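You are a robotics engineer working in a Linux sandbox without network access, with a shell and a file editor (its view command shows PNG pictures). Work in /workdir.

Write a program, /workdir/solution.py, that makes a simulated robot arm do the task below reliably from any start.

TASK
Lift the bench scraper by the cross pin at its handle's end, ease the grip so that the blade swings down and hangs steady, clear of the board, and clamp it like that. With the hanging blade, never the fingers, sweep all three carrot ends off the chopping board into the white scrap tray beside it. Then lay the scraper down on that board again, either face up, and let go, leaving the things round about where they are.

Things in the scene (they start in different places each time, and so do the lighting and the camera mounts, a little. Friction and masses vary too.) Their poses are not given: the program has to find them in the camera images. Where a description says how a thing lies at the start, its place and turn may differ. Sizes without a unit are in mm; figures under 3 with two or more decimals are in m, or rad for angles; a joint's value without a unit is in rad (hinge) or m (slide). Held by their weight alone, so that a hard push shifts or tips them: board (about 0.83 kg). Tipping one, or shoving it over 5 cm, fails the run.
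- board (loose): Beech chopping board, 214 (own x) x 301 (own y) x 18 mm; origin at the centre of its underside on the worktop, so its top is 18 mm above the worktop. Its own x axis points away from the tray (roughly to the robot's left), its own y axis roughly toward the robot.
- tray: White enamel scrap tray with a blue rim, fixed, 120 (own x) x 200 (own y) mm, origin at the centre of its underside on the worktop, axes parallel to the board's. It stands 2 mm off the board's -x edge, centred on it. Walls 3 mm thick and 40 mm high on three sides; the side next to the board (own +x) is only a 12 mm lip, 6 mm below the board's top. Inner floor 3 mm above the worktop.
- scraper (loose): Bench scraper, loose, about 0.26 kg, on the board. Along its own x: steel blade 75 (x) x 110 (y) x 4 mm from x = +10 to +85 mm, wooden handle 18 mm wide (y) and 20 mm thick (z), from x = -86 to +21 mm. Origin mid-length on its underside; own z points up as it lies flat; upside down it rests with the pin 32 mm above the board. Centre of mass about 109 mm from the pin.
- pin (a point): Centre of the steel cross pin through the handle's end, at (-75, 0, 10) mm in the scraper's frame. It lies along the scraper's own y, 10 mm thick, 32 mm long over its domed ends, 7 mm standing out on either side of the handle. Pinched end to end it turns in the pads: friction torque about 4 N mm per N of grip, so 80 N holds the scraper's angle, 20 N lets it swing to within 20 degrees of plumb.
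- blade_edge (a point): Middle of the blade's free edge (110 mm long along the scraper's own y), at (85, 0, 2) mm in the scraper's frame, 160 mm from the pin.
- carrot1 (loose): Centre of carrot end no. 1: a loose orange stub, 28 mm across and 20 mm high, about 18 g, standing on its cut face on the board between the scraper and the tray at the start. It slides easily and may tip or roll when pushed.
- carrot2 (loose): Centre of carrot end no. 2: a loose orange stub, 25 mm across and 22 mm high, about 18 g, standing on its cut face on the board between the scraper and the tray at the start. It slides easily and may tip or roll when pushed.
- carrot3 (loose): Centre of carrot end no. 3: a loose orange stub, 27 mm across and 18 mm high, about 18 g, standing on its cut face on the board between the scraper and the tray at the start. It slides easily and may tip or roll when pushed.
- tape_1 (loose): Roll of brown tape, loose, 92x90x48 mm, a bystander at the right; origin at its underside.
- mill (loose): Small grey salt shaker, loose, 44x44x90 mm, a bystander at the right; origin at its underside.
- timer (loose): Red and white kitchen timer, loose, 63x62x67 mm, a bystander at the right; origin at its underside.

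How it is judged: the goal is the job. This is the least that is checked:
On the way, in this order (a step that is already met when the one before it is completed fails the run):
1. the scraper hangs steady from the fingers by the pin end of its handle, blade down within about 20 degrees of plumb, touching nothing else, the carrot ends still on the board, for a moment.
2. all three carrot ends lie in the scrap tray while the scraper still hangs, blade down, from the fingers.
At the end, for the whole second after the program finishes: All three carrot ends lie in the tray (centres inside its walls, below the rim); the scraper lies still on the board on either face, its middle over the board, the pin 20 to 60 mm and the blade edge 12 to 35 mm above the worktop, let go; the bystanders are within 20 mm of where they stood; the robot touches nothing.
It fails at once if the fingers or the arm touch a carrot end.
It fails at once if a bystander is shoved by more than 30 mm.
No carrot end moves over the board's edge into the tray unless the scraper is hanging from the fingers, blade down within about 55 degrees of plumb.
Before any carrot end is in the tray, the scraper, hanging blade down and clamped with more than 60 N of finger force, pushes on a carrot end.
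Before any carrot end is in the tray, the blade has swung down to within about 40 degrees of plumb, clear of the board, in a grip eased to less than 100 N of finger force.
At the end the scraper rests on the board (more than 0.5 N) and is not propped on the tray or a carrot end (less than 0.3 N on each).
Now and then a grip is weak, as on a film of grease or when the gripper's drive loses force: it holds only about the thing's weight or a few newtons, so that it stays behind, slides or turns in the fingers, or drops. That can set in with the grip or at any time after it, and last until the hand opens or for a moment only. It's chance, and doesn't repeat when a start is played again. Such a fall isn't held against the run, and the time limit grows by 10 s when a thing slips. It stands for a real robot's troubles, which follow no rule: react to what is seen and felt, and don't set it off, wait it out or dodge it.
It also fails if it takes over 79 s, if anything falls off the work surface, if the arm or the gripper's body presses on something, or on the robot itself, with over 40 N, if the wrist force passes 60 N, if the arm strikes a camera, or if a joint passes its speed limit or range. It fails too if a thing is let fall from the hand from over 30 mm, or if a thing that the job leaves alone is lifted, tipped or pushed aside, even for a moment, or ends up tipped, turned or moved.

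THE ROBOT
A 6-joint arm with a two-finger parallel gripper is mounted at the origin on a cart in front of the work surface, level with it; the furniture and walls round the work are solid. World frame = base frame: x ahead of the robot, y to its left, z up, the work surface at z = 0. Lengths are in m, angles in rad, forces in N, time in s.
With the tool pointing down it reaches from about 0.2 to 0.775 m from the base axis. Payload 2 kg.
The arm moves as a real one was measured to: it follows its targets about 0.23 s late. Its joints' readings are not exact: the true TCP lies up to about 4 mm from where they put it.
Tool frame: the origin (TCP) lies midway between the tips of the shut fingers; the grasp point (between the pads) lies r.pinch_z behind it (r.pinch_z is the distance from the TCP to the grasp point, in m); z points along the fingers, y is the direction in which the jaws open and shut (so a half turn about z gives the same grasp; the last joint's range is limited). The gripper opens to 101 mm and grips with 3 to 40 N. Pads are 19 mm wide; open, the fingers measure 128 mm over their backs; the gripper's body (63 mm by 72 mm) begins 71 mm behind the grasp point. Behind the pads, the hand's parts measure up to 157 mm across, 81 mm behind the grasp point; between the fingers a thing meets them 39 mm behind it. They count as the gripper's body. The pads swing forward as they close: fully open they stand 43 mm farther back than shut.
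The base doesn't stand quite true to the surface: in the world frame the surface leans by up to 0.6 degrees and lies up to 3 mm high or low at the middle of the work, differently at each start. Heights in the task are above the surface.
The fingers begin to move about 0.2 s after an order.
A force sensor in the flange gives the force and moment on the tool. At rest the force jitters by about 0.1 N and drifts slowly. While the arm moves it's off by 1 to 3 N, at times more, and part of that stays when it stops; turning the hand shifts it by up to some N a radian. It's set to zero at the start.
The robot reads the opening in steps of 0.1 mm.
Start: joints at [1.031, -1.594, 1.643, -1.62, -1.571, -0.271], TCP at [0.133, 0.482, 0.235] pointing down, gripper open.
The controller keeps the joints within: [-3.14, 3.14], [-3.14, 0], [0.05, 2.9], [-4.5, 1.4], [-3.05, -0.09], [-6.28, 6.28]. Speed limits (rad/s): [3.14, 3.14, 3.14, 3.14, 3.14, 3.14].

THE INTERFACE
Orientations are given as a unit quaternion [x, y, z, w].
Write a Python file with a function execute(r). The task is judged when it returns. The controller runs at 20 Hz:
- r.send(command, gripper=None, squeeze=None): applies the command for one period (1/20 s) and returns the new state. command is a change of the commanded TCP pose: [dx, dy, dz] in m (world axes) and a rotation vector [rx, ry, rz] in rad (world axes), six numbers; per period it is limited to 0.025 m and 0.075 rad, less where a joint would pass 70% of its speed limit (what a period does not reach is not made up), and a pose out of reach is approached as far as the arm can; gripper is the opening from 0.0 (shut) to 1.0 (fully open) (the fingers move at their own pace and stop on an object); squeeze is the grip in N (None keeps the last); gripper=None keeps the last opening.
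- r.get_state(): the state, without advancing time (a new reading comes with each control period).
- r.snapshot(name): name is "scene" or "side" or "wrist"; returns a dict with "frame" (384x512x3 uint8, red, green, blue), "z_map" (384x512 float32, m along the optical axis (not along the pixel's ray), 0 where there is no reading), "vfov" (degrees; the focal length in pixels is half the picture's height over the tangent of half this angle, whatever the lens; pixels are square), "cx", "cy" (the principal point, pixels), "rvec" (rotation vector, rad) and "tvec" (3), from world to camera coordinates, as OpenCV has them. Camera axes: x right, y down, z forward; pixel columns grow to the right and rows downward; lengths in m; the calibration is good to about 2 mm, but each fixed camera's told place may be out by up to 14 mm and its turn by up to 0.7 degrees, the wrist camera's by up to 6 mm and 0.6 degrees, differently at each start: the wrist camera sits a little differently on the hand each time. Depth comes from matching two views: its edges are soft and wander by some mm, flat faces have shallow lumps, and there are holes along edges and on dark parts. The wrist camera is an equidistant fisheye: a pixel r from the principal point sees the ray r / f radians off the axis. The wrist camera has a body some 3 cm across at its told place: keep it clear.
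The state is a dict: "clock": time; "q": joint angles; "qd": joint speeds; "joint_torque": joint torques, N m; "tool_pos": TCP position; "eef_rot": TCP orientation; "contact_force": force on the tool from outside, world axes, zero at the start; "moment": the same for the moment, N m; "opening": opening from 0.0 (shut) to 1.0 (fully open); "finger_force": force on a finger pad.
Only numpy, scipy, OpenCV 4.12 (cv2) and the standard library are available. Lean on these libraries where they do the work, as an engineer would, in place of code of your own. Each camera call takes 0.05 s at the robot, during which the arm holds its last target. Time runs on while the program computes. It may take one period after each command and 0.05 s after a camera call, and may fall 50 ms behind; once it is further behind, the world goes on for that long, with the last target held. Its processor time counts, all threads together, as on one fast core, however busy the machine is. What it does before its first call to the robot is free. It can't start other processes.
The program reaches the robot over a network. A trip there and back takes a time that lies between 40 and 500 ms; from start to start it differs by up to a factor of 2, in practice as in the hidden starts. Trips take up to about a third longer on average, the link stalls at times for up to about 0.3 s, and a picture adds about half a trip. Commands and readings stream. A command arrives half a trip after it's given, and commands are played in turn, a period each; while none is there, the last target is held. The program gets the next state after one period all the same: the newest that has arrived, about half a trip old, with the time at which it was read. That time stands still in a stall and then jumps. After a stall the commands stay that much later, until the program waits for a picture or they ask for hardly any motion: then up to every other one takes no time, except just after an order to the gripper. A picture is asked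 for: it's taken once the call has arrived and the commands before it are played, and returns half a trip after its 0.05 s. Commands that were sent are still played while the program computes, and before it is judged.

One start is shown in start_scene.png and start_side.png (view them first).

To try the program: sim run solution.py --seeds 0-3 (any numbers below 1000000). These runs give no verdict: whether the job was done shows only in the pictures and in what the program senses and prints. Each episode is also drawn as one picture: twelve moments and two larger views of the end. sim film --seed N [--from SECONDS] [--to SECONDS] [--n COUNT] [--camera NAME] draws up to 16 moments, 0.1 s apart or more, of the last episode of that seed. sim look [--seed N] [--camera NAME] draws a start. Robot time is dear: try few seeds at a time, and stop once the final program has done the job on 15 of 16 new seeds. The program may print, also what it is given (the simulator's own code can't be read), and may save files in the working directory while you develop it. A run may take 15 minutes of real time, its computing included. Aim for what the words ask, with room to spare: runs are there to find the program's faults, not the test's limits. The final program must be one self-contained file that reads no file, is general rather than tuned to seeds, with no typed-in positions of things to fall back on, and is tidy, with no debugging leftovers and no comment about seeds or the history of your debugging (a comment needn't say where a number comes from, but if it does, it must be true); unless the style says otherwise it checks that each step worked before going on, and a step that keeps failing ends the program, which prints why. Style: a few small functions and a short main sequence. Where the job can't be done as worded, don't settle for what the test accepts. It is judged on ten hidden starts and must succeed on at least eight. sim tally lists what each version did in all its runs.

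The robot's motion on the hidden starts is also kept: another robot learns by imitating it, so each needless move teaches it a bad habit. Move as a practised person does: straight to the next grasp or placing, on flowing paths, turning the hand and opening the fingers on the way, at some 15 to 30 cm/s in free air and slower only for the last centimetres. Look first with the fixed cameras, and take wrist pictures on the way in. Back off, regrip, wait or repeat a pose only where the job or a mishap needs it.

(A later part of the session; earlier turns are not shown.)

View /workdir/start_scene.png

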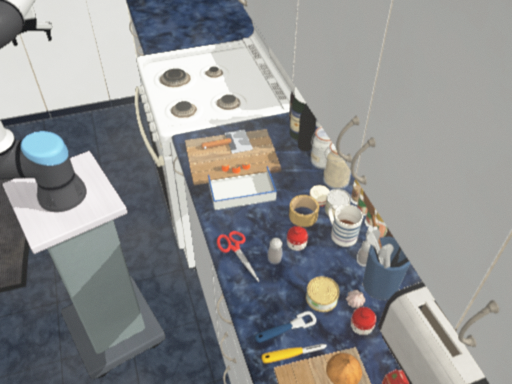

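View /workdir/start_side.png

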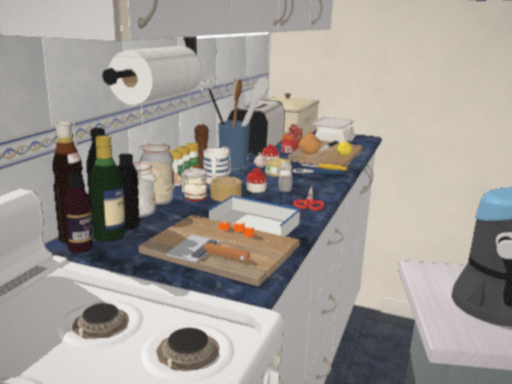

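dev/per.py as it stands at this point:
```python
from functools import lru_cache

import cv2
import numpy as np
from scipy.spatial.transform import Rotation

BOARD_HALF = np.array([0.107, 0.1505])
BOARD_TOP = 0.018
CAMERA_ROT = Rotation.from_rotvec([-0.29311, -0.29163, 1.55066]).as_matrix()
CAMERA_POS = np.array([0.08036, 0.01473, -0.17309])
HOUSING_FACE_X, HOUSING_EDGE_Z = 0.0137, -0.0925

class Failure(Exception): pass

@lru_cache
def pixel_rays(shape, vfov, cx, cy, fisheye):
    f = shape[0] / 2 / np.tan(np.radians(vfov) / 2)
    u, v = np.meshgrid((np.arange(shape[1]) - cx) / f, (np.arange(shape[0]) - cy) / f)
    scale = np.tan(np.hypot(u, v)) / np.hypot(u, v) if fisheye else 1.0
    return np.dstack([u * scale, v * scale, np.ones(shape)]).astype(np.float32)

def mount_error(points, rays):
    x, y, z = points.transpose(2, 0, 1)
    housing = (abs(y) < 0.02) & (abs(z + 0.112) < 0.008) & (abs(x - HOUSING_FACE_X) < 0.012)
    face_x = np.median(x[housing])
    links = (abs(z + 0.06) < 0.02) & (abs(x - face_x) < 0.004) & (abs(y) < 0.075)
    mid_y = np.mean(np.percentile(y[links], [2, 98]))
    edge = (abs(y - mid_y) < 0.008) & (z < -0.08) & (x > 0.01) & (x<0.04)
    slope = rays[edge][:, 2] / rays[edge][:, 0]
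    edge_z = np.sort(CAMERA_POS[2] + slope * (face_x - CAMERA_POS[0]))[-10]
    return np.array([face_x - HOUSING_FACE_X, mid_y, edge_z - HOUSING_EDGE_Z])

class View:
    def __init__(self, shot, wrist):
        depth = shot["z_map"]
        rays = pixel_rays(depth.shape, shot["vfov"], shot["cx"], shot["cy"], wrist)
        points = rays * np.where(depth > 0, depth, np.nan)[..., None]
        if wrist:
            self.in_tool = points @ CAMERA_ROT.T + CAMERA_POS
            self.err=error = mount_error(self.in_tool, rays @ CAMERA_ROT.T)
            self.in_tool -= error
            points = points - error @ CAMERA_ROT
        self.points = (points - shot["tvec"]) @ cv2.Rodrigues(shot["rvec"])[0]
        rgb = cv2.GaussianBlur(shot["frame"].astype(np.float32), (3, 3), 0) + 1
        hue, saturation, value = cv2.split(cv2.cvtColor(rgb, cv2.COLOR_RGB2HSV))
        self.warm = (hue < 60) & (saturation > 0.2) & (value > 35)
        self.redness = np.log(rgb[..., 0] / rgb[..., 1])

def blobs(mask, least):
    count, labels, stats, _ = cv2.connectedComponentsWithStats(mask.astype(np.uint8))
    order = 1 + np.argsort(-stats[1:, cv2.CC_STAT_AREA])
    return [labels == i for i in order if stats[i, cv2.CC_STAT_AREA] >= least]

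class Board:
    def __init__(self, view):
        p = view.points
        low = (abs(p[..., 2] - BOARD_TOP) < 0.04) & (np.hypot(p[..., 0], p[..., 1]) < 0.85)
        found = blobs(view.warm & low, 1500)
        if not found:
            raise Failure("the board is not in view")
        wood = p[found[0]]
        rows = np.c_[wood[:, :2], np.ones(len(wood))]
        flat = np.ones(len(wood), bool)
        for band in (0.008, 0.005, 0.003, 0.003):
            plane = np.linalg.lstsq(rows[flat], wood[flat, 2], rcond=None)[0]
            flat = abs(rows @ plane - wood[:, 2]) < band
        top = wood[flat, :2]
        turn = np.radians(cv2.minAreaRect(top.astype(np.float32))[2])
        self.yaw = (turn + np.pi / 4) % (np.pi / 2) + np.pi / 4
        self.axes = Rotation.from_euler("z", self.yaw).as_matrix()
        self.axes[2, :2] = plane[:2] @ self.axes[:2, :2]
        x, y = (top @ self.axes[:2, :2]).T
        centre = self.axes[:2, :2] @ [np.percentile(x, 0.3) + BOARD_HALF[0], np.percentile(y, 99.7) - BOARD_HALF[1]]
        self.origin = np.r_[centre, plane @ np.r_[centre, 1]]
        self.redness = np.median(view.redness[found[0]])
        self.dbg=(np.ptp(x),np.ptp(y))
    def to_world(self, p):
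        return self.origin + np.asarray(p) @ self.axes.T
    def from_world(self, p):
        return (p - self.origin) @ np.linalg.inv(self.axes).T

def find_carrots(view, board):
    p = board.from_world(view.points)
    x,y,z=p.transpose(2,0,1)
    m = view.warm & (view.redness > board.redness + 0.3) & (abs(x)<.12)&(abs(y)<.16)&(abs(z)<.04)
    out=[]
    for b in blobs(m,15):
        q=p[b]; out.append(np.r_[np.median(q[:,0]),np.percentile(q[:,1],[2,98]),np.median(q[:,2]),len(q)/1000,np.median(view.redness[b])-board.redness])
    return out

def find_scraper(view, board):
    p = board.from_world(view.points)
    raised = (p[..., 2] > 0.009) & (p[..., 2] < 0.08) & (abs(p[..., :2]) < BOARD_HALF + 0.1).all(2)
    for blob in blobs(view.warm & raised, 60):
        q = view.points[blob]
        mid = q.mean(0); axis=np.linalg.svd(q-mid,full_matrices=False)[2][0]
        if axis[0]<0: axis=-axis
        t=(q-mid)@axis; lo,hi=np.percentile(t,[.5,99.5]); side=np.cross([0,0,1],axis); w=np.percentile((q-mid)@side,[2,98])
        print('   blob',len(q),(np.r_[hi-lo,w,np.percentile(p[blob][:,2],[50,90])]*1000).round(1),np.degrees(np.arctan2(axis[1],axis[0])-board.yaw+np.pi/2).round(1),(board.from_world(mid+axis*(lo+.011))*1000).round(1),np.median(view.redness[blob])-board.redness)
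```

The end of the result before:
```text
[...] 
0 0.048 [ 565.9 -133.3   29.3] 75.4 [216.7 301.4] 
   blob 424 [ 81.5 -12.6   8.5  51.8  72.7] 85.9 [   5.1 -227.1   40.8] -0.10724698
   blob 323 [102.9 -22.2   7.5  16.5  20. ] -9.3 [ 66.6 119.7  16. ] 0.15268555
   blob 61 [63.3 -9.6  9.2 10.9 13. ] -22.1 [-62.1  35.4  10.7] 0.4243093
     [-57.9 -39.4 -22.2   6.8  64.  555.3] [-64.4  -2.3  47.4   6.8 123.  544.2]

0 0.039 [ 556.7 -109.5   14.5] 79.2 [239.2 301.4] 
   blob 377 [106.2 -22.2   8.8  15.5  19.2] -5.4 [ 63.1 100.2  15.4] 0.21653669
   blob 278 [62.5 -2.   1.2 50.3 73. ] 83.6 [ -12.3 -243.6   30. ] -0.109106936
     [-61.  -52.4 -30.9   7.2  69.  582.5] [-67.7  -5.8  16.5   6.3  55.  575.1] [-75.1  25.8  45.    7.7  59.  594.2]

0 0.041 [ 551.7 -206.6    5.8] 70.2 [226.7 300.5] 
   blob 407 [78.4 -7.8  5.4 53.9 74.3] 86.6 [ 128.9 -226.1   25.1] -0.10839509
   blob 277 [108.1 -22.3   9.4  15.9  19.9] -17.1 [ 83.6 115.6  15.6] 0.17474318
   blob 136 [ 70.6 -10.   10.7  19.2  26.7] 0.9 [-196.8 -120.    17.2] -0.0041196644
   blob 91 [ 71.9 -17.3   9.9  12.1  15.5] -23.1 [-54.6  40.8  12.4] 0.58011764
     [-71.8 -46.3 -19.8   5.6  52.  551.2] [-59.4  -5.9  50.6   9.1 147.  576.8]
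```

```bash
cd /workdir/dev; rm -rf old2; mkdir old2; mv d_*.pkl old2; python3 - <<'E'
s=open('per.py').read()
s=s[:s.index('def find_carrots')]
s=s.replace('''    links = (abs(z + 0.06) < 0.02) & (abs(x - face_x) < 0.004) & (abs(y) < 0.075)
    mid_y = np.mean(np.percentile(y[links], [2, 98]))
''','''    pads = (abs(z + 0.027) < 0.008) & (abs(x - face_x + 0.004) < 0.004) & (abs(y) < 0.05)
    mid_y = np.mean(np.percentile(y[pads], [1, 99]))
''').replace("def __init__(self, shot, wrist):","def __init__(self, shot, wrist, error=None):").replace("self.err=error = mount_error(self.in_tool, rays @ CAMERA_ROT.T)","self.err=error = mount_error(self.in_tool, rays @ CAMERA_ROT.T) if error is None else error")
s+='''
def find_carrots(view, board):
    p = board.from_world(view.points)
    x,y,z=p.transpose(2,0,1)
    m = view.warm & (view.redness > board.redness + 0.35) & (abs(x)<.12)&(abs(y)<.16)&(abs(z)<.04)
    return np.vstack([p[b] for b in blobs(m,15)])

def find_scraper(view, board):
    p = board.from_world(view.points)
    raised = (p[..., 2] > 0.009) & (p[..., 2] < 0.08) & (abs(p[..., :2]) < BOARD_HALF).all(2)
    for blob in blobs(view.warm & raised, 150):
        q = view.points[blob]
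        mid = q.mean(0); axis=np.linalg.svd(q-mid,full_matrices=False)[2][0]
        if axis[0]<0: axis=-axis
        t=(q-mid)@axis; lo,hi=np.percentile(t,[.5,99.5]); side=np.cross([0,0,1],axis); w=np.percentile((q-mid)@side,[2,98])
        pin=board.from_world(mid+axis*(lo+.010)+side*w.mean()); pin[2]=.01
        return board.to_world(pin),np.arctan2(axis[1],axis[0])
'''
open('per2.py','w').write(s)
open('e2.py','w').write(s+'''
import pickle,time
def execute(r):
    s=r.get_state(); d={'shots':[],'log':[]}
    T=Rotation.from_quat(s['eef_rot']).as_matrix()
    cur=np.r_[s['tool_pos'],np.arctan2(T[1,0],T[0,0])]
    def send(x,g=None,q=None):
        s=dict(r.send(np.r_[x[:3]-cur[:3],0,0,x[3]-cur[3]],gripper=g,squeeze=q)); cur[:]=x; s['cmd']=cur.copy(); s['sq']=q; d['log'].append(s); return s
    def go(p,yaw,T,g=None):
        x0=cur.copy(); n=int(T*20)
        for i in range(1,n+1):
            t=i/n; send(x0+(np.r_[p,yaw]-x0)*t*t*(3-2*t),g)
    def wait(n,g=None,q=None):
        for i in range(n): send(cur.copy(),g,q)
    def shot(n):
        x=r.snapshot(n); x['state']=r.get_state(); x['name']=n; d['shots'].append(x); return x
    try:
        v=View(shot('side'),False); b=Board(v); pin,yaw=find_scraper(v,b); car=find_carrots(v,b)
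        go(np.r_[pin[:2]+.02*np.array([np.cos(yaw),np.sin(yaw)]),.15],yaw,3,.55)
        v=View(shot('wrist'),True); err=v.err; b=Board(v); pin,yaw=find_scraper(v,b); print(err,pin,yaw)
        d['err']=err; d['board']=(b.origin,b.axes); d['pin']=pin
        go(pin+[0,0,.03],yaw,.9); go(pin-[0,0,.011],yaw,.8); wait(8); shot('wrist'); wait(25,0,40); shot('wrist')
        lane=np.percentile(car[:,1],[1,99]).mean(); sy=b.yaw-np.pi
        go(cur[:3]+[0,0,.05],yaw,.8); go(b.to_world([.01,lane,.19]),sy,1.6); wait(10); shot('wrist'); shot('side')
        for q in (35,30,25,20,15,10,7,5): wait(12,0,q)
        shot('wrist'); wait(15,0,40); shot('wrist'); shot('side')
        go(b.to_world([.0,lane,.149+.008]),sy,.8); wait(10); shot('wrist'); shot('side')
        go(b.to_world([-.125,lane,.149+.008]),sy,1.8); wait(10); shot('wrist'); shot('side')
        go(b.to_world([-.06,lane,.149+.004]),sy,.8); wait(10); shot('wrist'); shot('side'); shot('scene')
        wait(8,0,12)
        for t in np.linspace(0,1,50):
            a=np.pi/2*t*t*(3-2*t)
            send(np.r_[b.to_world([-.06+.15*np.sin(a),lane,.001+.152*np.cos(a)]),sy])
        wait(8); shot('wrist'); wait(16,.55); go(cur[:3]+[0,0,.1],sy,1); wait(8); shot('wrist'); shot('side')
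    finally:
        pickle.dump(d,open('/workdir/dev/d_%d.pkl'%(time.time()*1000%1e9),'wb'))
''')
E
cd ..; sim run dev/e2.py --seeds 4-5; cd dev; cat > lg.py <<'E'
import pickle,glob,numpy as np,sys
np.set_printoptions(precision=2,suppress=True,linewidth=200)
d=pickle.load(open(sorted(glob.glob('d_*.pkl'))[int(sys.argv[1])],'rb'))
for s in d['log'][int(sys.argv[2])::int(sys.argv[3])]:
    print('%.2f'%s['clock'],(s['tool_pos']*1000).round(1),s['sq'],'op %.1f ff %.1f'%(s['opening']*101,s['finger_force']),s['contact_force'],s['moment'])
E
python3 lg.py 0 85 4
```

```text
seed 4: ran (30.28 s, 0.11 s of it while the program computed)
  peaks (forces smoothed over 0.04 s; joint_speed as a share of its limit): {'wrist_N': 27.18, 'joint_speed': 0.37}
  printed:
    [-1.99577458e-05 -1.53175379e-04  9.65959028e-04] [ 0.47937129 -0.09302415  0.02758475] -0.5455767268101548
seed 5: ran (30.18 s, 0.05 s of it while the program computed)
  peaks (forces smoothed over 0.04 s; joint_speed as a share of its limit): {'wrist_N': 33.55, 'joint_speed': 0.35}
  printed:
    [2.91524593e-03 1.07603401e-03 7.41846949e-05] [ 0.46368544 -0.11509582  0.02534989] -0.5907356555114054
seed 4 drawn, picture: /workdir/pics/film_10_4.png
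seed 5 drawn, picture: /workdir/pics/film_10_5.png
2 run
4.83 [ 464.1 -115.4   55.6] None op 55.6 ff 0.0 [ 2.52 -1.88 -0.09] [-0.12 -0.17 -0.12]
5.03 [ 463.9 -115.2   45.1] None op 55.6 ff 0.0 [ 3.06 -1.05  0.31] [-0.1  -0.19 -0.12]
5.22 [ 463.8 -115.2   31.9] None op 55.6 ff 0.0 [ 2.73 -2.23  0.58] [-0.12 -0.19 -0.11]
5.42 [ 463.7 -115.1   20.2] None op 55.6 ff 0.0 [ 2.51 -2.08 -0.51] [-0.13 -0.18 -0.11]
5.62 [ 463.7 -115.1   15.5] None op 55.6 ff 0.0 [ 2.94 -2.33 -0.23] [-0.15 -0.19 -0.1 ]
6.00 [ 463.7 -115.1   14.4] 40 op 55.6 ff 0.0 [ 2.89 -2.54  0.34] [-0.14 -0.19 -0.11]
6.20 [ 463.7 -115.1   14.4] 40 op 42.0 ff 0.0 [ 2.78 -2.44 -0.08] [-0.15 -0.18 -0.12]
6.40 [ 465.8 -115.1   16.3] 40 op 29.2 ff 38.7 [ 3.68  5.34 29.64] [ 2.71 -0.75  0.05]
6.61 [ 465.8 -115.1   16.3] 40 op 29.2 ff 38.7 [ 3.61  5.09 29.52] [ 2.71 -0.76  0.04]
6.81 [ 465.8 -115.1   16.3] 40 op 29.2 ff 38.7 [ 3.64  5.36 29.82] [ 2.7  -0.76  0.05]
7.00 [ 465.8 -115.1   16.3] 40 op 29.2 ff 38.7 [ 3.76  5.37 29.66] [ 2.72 -0.77  0.05]
7.39 [ 465.8 -115.1   16.3] None op 29.2 ff 38.5 [ 4.01  5.18 28.67] [ 2.67 -0.83  0.05]
7.59 [ 464.1 -115.2   17.1] None op 28.7 ff 35.9 [ 2.88 -2.53 -1.72] [-0.1  -0.2  -0.11]
7.79 [ 463.6 -115.1   27.2] None op 28.7 ff 36.0 [ 2.86 -2.06 -0.68] [-0.1  -0.2  -0.11]
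7.99 [ 463.7 -115.1   43.5] None op 28.7 ff 36.0 [ 3.68 -2.06 -2.07] [-0.1  -0.18 -0.11]
8.18 [ 463.8 -115.1   56.6] None op 28.6 ff 36.0 [ 2.99 -2.39 -1.61] [-0.06 -0.13 -0.12]
8.38 [ 464.4 -116.    64.3] None op 28.6 ff 36.1 [ 2.84 -1.68 -3.22] [ 0.02 -0.11 -0.1 ]
8.59 [ 468.9 -121.6   74.7] None op 28.6 ff 36.1 [ 3.25  0.04 -2.11] [ 0.03 -0.1  -0.1 ]
8.78 [ 476.6 -131.1   90.4] None op 28.6 ff 36.1 [ 5.3  -1.92 -1.59] [-0.01 -0.11 -0.1 ]
8.99 [ 488.7 -146.1  114.9] None op 28.6 ff 36.1 [ 1.44 -3.7  -1.48] [-0.07 -0.1  -0.12]
9.18 [ 500.6 -161.   139.3] None op 28.6 ff 36.1 [ 1.98 -2.76 -1.36] [-0.14 -0.11 -0.17]
9.28 [ 506.8 -168.7  151.9] None op 28.6 ff 36.2 [ 0.79 -3.57 -2.53] [-0.09 -0.07 -0.16]
9.59 [ 521.6 -187.5  182.7] None op 28.6 ff 36.2 [ 0.68 -4.69 -1.09] [-0.25 -0.08 -0.15]
9.79 [ 527.6 -195.   195.2] None op 28.6 ff 36.2 [ 2.23 -4.8  -2.46] [-0.06 -0.16 -0.16]
9.99 [ 531.1 -199.5  202.5] None op 28.6 ff 36.2 [ 1.53 -4.3  -2.19] [-0.26 -0.09 -0.17]
10.54 [ 532.1 -200.8  204.7] 35 op 28.6 ff 36.2 [ 1.48 -3.45 -2.43] [-0.12 -0.12 -0.17]
10.74 [ 532.1 -200.8  204.8] 35 op 28.6 ff 36.2 [ 1.31 -3.76 -2.71] [-0.19 -0.1  -0.17]
10.94 [ 532.2 -200.8  204.8] 35 op 28.6 ff 36.2 [ 1.46 -4.06 -2.96] [-0.14 -0.11 -0.17]
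11.12 [ 532.2 -200.8  204.8] 30 op 28.6 ff 36.2 [ 1.42 -3.87 -2.75] [-0.19 -0.1  -0.16]
11.33 [ 532.2 -200.8  204.8] 30 op 28.6 ff 36.2 [ 1.75 -3.9  -2.55] [-0.14 -0.12 -0.17]
11.54 [ 532.2 -200.8  204.8] 30 op 28.6 ff 36.2 [ 1.27 -3.94 -2.62] [-0.17 -0.1  -0.17]
11.74 [ 532.2 -200.8  204.8] 25 op 28.6 ff 36.2 [ 1.6  -3.64 -2.81] [-0.17 -0.12 -0.16]
11.93 [ 532.2 -200.8  204.8] 25 op 28.6 ff 36.2 [ 1.32 -3.82 -2.51] [-0.16 -0.1  -0.16]
12.13 [ 532.2 -200.8  204.8] 25 op 28.6 ff 36.2 [ 1.56 -3.97 -2.7 ] [-0.15 -0.1  -0.16]
12.33 [ 532.2 -200.8  204.8] 20 op 28.6 ff 36.2 [ 1.32 -3.87 -2.37] [-0.16 -0.11 -0.16]
12.53 [ 532.2 -200.8  204.8] 20 op 28.8 ff 32.8 [ 1.52 -3.9  -2.53] [-0.13 -0.12 -0.15]
12.74 [ 532.2 -200.8  204.8] 20 op 28.8 ff 32.8 [ 1.4  -3.51 -2.54] [-0.17 -0.1  -0.18]
12.93 [ 532.2 -200.8  204.8] 15 op 28.8 ff 32.8 [ 1.45 -3.87 -2.72] [-0.15 -0.12 -0.16]
13.14 [ 532.2 -200.8  204.8] 15 op 29.4 ff 23.0 [ 1.71 -4.05 -2.49] [-0.18 -0.1  -0.16]
13.33 [ 532.2 -200.8  204.8] 15 op 29.4 ff 22.9 [ 1.77 -3.73 -2.51] [-0.13 -0.11 -0.17]
13.53 [ 532.1 -200.8  204.8] 10 op 29.4 ff 23.0 [ 1.43 -4.2  -2.75] [-0.27 -0.06 -0.17]
13.73 [ 532.1 -200.8  204.8] 10 op 29.9 ff 15.1 [ 1.18 -4.02 -2.44] [-0.21 -0.09 -0.17]
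13.93 [ 532.2 -200.8  204.8] 10 op 29.9 ff 15.1 [ 1.73 -3.8  -2.69] [-0.17 -0.1  -0.17]
14.13 [ 532.1 -200.9  204.8] 7 op 29.9 ff 15.1 [ 1.47 -4.12 -3.02] [-0.3  -0.06 -0.17]
14.33 [ 532.1 -200.8  204.8] 7 op 30.3 ff 11.0 [ 1.58 -3.83 -2.33] [-0.21 -0.1  -0.17]
14.54 [ 532.2 -200.8  204.8] 7 op 30.3 ff 11.0 [ 1.58 -4.12 -2.35] [-0.22 -0.11 -0.18]
14.74 [ 532.1 -200.9  204.8] 5 op 30.3 ff 11.0 [ 1.38 -3.96 -2.86] [-0.28 -0.06 -0.17]
14.93 [ 532.2 -200.8  204.8] 5 op 30.6 ff 7.9 [ 1.15 -3.92 -2.7 ] [-0.2  -0.09 -0.17]
15.12 [ 532.2 -200.8  204.8] 5 op 30.6 ff 7.9 [ 1.37 -4.13 -2.65] [-0.23 -0.09 -0.17]
15.62 [ 532.2 -200.8  204.8] 40 op 30.6 ff 7.9 [ 1.28 -3.33 -2.96] [-0.2  -0.08 -0.17]
15.82 [ 532.1 -200.9  204.8] 40 op 28.4 ff 39.8 [ 1.23 -4.53 -2.39] [-0.39 -0.03 -0.16]
16.02 [ 532.2 -200.8  204.8] 40 op 28.4 ff 39.8 [ 1.26 -3.94 -2.58] [-0.09 -0.12 -0.18]
16.22 [ 532.1 -200.9  204.8] 40 op 28.4 ff 39.8 [ 1.25 -4.27 -2.67] [-0.33 -0.05 -0.16]
16.77 [ 532.2 -200.8  204.8] None op 28.4 ff 39.8 [ 1.27 -4.07 -2.28] [-0.18 -0.09 -0.16]
16.97 [ 532.1 -201.1  204. ] None op 28.4 ff 39.8 [ 1.77 -3.83 -1.8 ] [-0.26 -0.08 -0.17]
17.17 [ 531.6 -202.7  198.4] None op 28.4 ff 39.8 [ 2.77 -4.07 -1.6 ] [-0.17 -0.13 -0.16]
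17.37 [ 530.6 -205.6  188.1] None op 28.4 ff 39.8 [ 0.94 -4.15 -0.86] [-0.22 -0.1  -0.17]
17.56 [ 529.6 -208.4  178.3] None op 28.4 ff 39.8 [ 0.94 -4.4  -1.46] [-0.24 -0.11 -0.19]
17.75 [ 529.1 -209.8  173.3] None op 28.4 ff 39.8 [ 1.82 -3.79 -3.17] [-0.23 -0.1  -0.17]
17.96 [ 529.  -210.2  172. ] None op 28.4 ff 39.8 [ 1.26 -4.13 -2.57] [-0.22 -0.1  -0.15]
18.50 [ 529.  -210.4  171.7] None op 28.4 ff 39.8 [ 1.54 -4.07 -2.11] [-0.23 -0.11 -0.17]
18.69 [ 528.4 -212.3  171.7] None op 28.4 ff 39.8 [ 1.73 -3.34 -2.24] [-0.18 -0.1  -0.17]
18.89 [ 525.9 -219.7  171.7] None op 28.4 ff 39.8 [ 1.01 -2.94 -2.13] [-0.17 -0.12 -0.17]
19.09 [ 521.7 -232.6  171.6] None op 28.4 ff 39.8 [ 1.51 -3.45 -3.07] [-0.19 -0.11 -0.18]
19.28 [ 516.4 -248.7  171.5] None op 28.4 ff 39.8 [ 1.82 -3.49 -2.51] [-0.2  -0.13 -0.16]
19.50 [ 509.6 -269.3  171.4] None op 28.4 ff 39.8 [ 1.22 -3.46 -3.19] [-0.14 -0.13 -0.17]
19.69 [ 503.6 -287.5  171.3] None op 28.4 ff 39.8 [ 1.49 -2.39 -2.99] [-0.1  -0.15 -0.15]
19.90 [ 497.7 -305.   171.2] None op 28.4 ff 39.7 [ 2.11 -3.63 -2.57] [-0.26 -0.08 -0.16]
20.09 [ 493.4 -317.8  171.1] None op 28.4 ff 39.7 [ 0.74 -4.62 -2.15] [-0.19 -0.11 -0.15]
20.29 [ 490.7 -325.9  171. ] None op 28.4 ff 39.7 [ 0.98 -3.93 -2.81] [-0.27 -0.08 -0.16]
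20.50 [ 489.8 -328.4  171. ] None op 28.4 ff 39.7 [ 1.68 -3.86 -2.25] [-0.23 -0.11 -0.18]
21.05 [ 489.6 -328.9  171. ] None op 28.4 ff 39.7 [ 1.44 -3.89 -1.87] [-0.23 -0.11 -0.17]
21.25 [ 490.  -327.8  170.9] None op 28.4 ff 39.7 [ 2.   -4.27 -1.34] [-0.3  -0.12 -0.17]
21.46 [ 493.4 -317.8  170.4] None op 28.4 ff 39.7 [ 1.79 -4.96 -2.49] [-0.39 -0.08 -0.18]
21.66 [ 499.8 -298.8  169.2] None op 28.4 ff 39.7 [ 1.39 -5.11 -2.19] [-0.22 -0.12 -0.2 ]
21.86 [ 506.2 -279.7  168.2] None op 28.4 ff 39.7 [ 2.23 -4.13 -1.78] [-0.21 -0.1  -0.18]
22.05 [ 509.2 -270.2  167.6] None op 28.4 ff 39.7 [ 1.8  -4.08 -1.76] [-0.18 -0.13 -0.19]
22.26 [ 509.9 -267.8  167.4] None op 28.4 ff 39.7 [ 1.31 -3.98 -1.98] [-0.26 -0.08 -0.18]
22.98 [ 510.1 -267.3  167.4] 12 op 29.9 ff 15.1 [ 1.   -4.13 -2.04] [-0.26 -0.08 -0.17]
23.18 [ 510.1 -267.2  167.4] 12 op 29.9 ff 15.1 [ 1.23 -4.06 -2.13] [-0.24 -0.1  -0.18]
23.38 [ 510.1 -267.3  167.4] None op 29.9 ff 15.1 [ 1.13 -4.22 -2.13] [-0.28 -0.08 -0.18]
23.58 [ 510.4 -266.4  167.4] None op 29.9 ff 15.1 [ 0.46 -4.73 -2.38] [-0.28 -0.08 -0.19]
23.78 [ 512.3 -260.7  167.2] None op 29.9 ff 15.1 [ 0.61 -4.47 -3.3 ] [-0.32 -0.08 -0.2 ]
23.98 [ 516.2 -249.2  166. ] None op 29.9 ff 15.1 [ 0.66 -4.84 -2.09] [-0.31 -0.07 -0.2 ]
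24.18 [ 522.9 -231.3  163.3] None op 29.9 ff 16.1 [ 0.59 -1.96 16.47] [ 0.69  0.14 -0.19]
24.38 [ 529.5 -210.3  154.5] None op 29.9 ff 15.3 [ 1.4  -4.79  1.73] [-0.13 -0.15 -0.17]
24.57 [ 536.5 -189.3  141.9] None op 29.9 ff 15.2 [ 1.68 -4.08  0.19] [-0.2  -0.13 -0.16]
24.78 [ 543.6 -168.   123.2] None op 29.9 ff 15.2 [ 2.22 -3.18 -0.16] [-0.18 -0.14 -0.16]
24.97 [ 548.8 -152.2  103.4] None op 29.9 ff 15.2 [ 2.04 -3.76  1.47] [-0.19 -0.15 -0.17]
25.18 [ 553.2 -138.9   79.1] None op 29.9 ff 15.2 [ 2.79 -4.74 -0.55] [-0.17 -0.14 -0.17]
25.37 [ 555.6 -131.2   57.5] None op 29.9 ff 15.2 [ 1.71 -3.51  0.29] [-0.18 -0.15 -0.15]
25.58 [ 556.9 -126.8   36.9] None op 29.9 ff 15.1 [ 1.78 -2.69 -0.55] [-0.19 -0.12 -0.16]
25.77 [ 557.3 -125.4   24.6] None op 29.9 ff 15.1 [ 1.63 -3.69 -0.05] [-0.21 -0.11 -0.17]
25.98 [ 557.4 -125.    18. ] None op 29.9 ff 15.1 [ 1.84 -4.04 -0.2 ] [-0.22 -0.14 -0.16]
26.38 [ 557.4 -125.    16.5] None op 29.9 ff 15.2 [ 1.53 -3.89  0.82] [-0.2  -0.04 -0.17]
26.59 [ 557.5 -125.    16.5] None op 32.1 ff 0.1 [ 1.44 -3.86 -0.04] [-0.25 -0.09 -0.18]
26.77 [ 557.4 -125.    16.4] None op 54.8 ff 0.0 [ 1.39 -4.02  0.52] [-0.25 -0.11 -0.18]
26.99 [ 557.4 -125.    16.4] None op 55.6 ff 0.0 [ 1.48 -3.9   0.23] [-0.25 -0.1  -0.18]
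27.18 [ 557.4 -125.    16.4] None op 55.6 ff 0.0 [ 1.27 -3.99  0.19] [-0.24 -0.1  -0.19]
27.38 [ 557.4 -124.9   17.4] None op 55.6 ff 0.0 [ 1.45 -3.66 -0.77] [-0.26 -0.1  -0.17]
27.58 [ 557.4 -125.    27.8] None op 55.6 ff 0.0 [ 1.19 -4.55 -0.16] [-0.27 -0.08 -0.18]
27.78 [ 557.6 -125.1   50.2] None op 55.6 ff 0.0 [ 0.34 -4.4  -1.31] [-0.24 -0.06 -0.16]
27.98 [ 557.8 -125.2   77.8] None op 55.6 ff 0.0 [ 2.11 -3.3   0.69] [-0.26 -0.07 -0.16]
28.19 [ 557.8 -125.1  102.4] None op 55.6 ff 0.0 [ 0.83 -2.86  0.7 ] [-0.26 -0.07 -0.16]
28.38 [ 557.6 -125.1  113.2] None op 55.6 ff 0.0 [ 1.64 -4.48 -0.32] [-0.25 -0.07 -0.17]
```

View /workdir/pics/film_10_5.png

```bash
cd /workdir/dev; cat > sh.py <<'E'
import pickle,glob,numpy as np,sys,cv2
d=pickle.load(open(sys.argv[1] if sys.argv[1].endswith('pkl') else sorted(glob.glob('d_*.pkl'))[int(sys.argv[1])],'rb'))
ims=[]
for i,s in enumerate(d['shots']):
    im=s['frame'][...,::-1].copy();cv2.putText(im,'%d %s %.1f'%(i,s['name'],s['state']['clock']),(5,375),0,.6,(0,255,255),2);ims.append(im)
while len(ims)%4: ims.append(ims[0]*0)
cv2.imwrite('a.png',np.vstack([np.hstack(ims[i:i+4]) for i in range(0,len(ims),4)]))
E
python3 sh.py 0; python3 lg.py 1 100 5 | awk 'NR<12 || NR>68'
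```

View /workdir/dev/a.png

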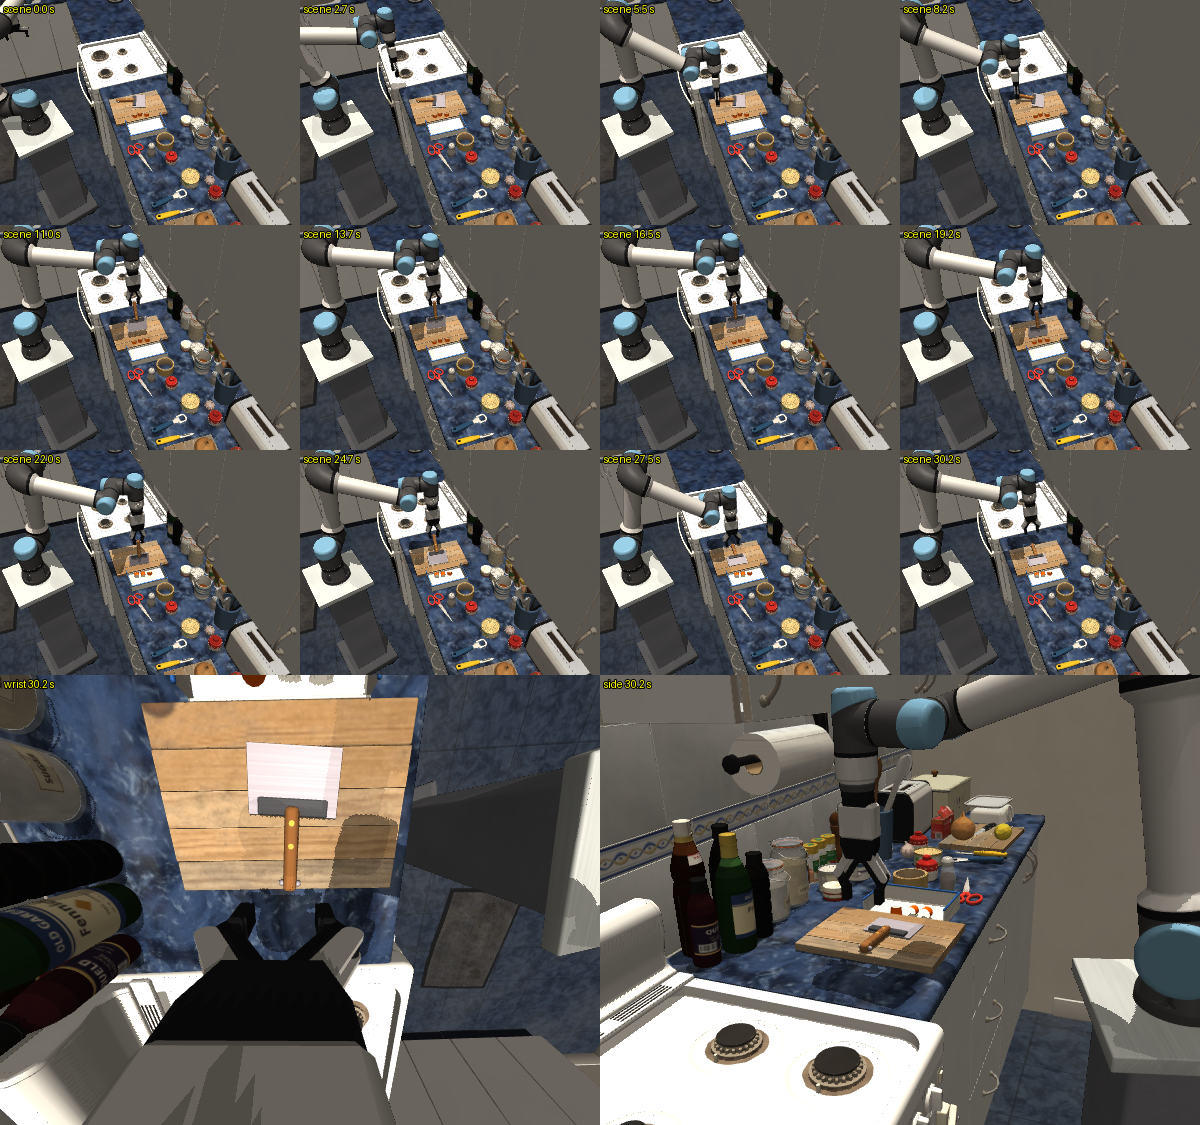

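```text
5.54 [479.4 -93.   22.2] None op 55.6 ff 0.0 [ 1.46  3.68 -0.75] [ 0.11 -0.02 -0.04]
6.01 [479.4 -93.   16.7] 40 op 55.6 ff 0.0 [1.48 3.81 0.01] [ 0.11 -0.04 -0.06]
6.27 [479.3 -93.2  16.6] 40 op 36.0 ff 10.6 [-9.59 -1.83 20.55] [-1.93  3.67 -0.19]
6.52 [480.  -94.4  17.9] 40 op 29.2 ff 35.7 [-5.83 -0.63 23.33] [-1.58  2.54 -0.17]
6.76 [480.  -94.4  17.9] 40 op 29.2 ff 35.7 [-5.87 -0.61 23.06] [-1.58  2.54 -0.19]
7.02 [480.  -94.4  17.9] 40 op 29.2 ff 35.7 [-5.93 -0.78 23.53] [-1.59  2.54 -0.19]
7.46 [480.  -94.4  17.9] None op 29.1 ff 35.4 [-5.07 -1.06 21.71] [-1.71  2.32 -0.17]
7.71 [479.3 -93.   22.2] None op 28.7 ff 36.0 [ 2.6   3.56 -0.75] [ 0.01 -0.1  -0.05]
7.96 [479.4 -93.   40.1] None op 28.7 ff 36.0 [ 1.18  5.24 -1.67] [ 0.07 -0.03 -0.04]
8.21 [479.4 -93.1  58.8] None op 28.7 ff 36.1 [ 2.38  3.49 -2.06] [ 0.13  0.03 -0.06]
8.46 [480.5 -94.7  68. ] None op 28.7 ff 36.1 [ 0.32  4.9  -2.16] [ 0.28  0.06 -0.02]
25.23 [ 568.9 -127.8   84.8] None op 29.9 ff 15.0 [5.09 3.72 0.37] [ 0.2  -0.12 -0.09]
25.47 [ 572.6 -118.    57.4] None op 29.9 ff 15.0 [ 3.64  2.71 -1.52] [ 0.2  -0.16 -0.07]
25.73 [ 574.1 -113.6   34.1] None op 29.9 ff 15.0 [ 3.73  3.17 -0.78] [ 0.18 -0.18 -0.06]
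25.98 [ 574.4 -112.5   21.4] None op 29.9 ff 15.0 [ 4.1   2.94 -0.26] [ 0.17 -0.18 -0.07]
26.43 [ 574.8 -112.5   18.8] None op 29.9 ff 15.7 [1.58 4.17 9.52] [ 0.48  0.84 -0.12]
26.68 [ 574.8 -112.5   18.7] None op 31.3 ff 2.1 [ 5.24  2.97 -0.3 ] [ 0.09 -0.15 -0.07]
26.93 [ 574.6 -112.4   18.1] None op 55.5 ff 0.0 [4.34 2.96 0.48] [ 0.09 -0.13 -0.06]
27.18 [ 574.5 -112.4   18.1] None op 55.6 ff 0.0 [4.25 3.12 0.35] [ 0.08 -0.14 -0.05]
27.43 [ 574.5 -112.4   18.4] None op 55.6 ff 0.0 [ 4.26  3.08 -0.16] [ 0.09 -0.14 -0.04]
27.68 [ 574.5 -112.4   29.5] None op 55.6 ff 0.0 [ 3.68  2.28 -0.59] [ 0.08 -0.14 -0.06]
27.92 [ 574.8 -112.5   57.5] None op 55.6 ff 0.0 [4.58 2.6  0.39] [ 0.07 -0.14 -0.05]
28.18 [ 574.9 -112.6   92.4] None op 55.6 ff 0.0 [3.22 3.36 0.03] [ 0.06 -0.14 -0.06]
28.43 [ 574.8 -112.5  113.2] None op 55.6 ff 0.0 [5.04 3.04 0.74] [ 0.07 -0.14 -0.06]
```

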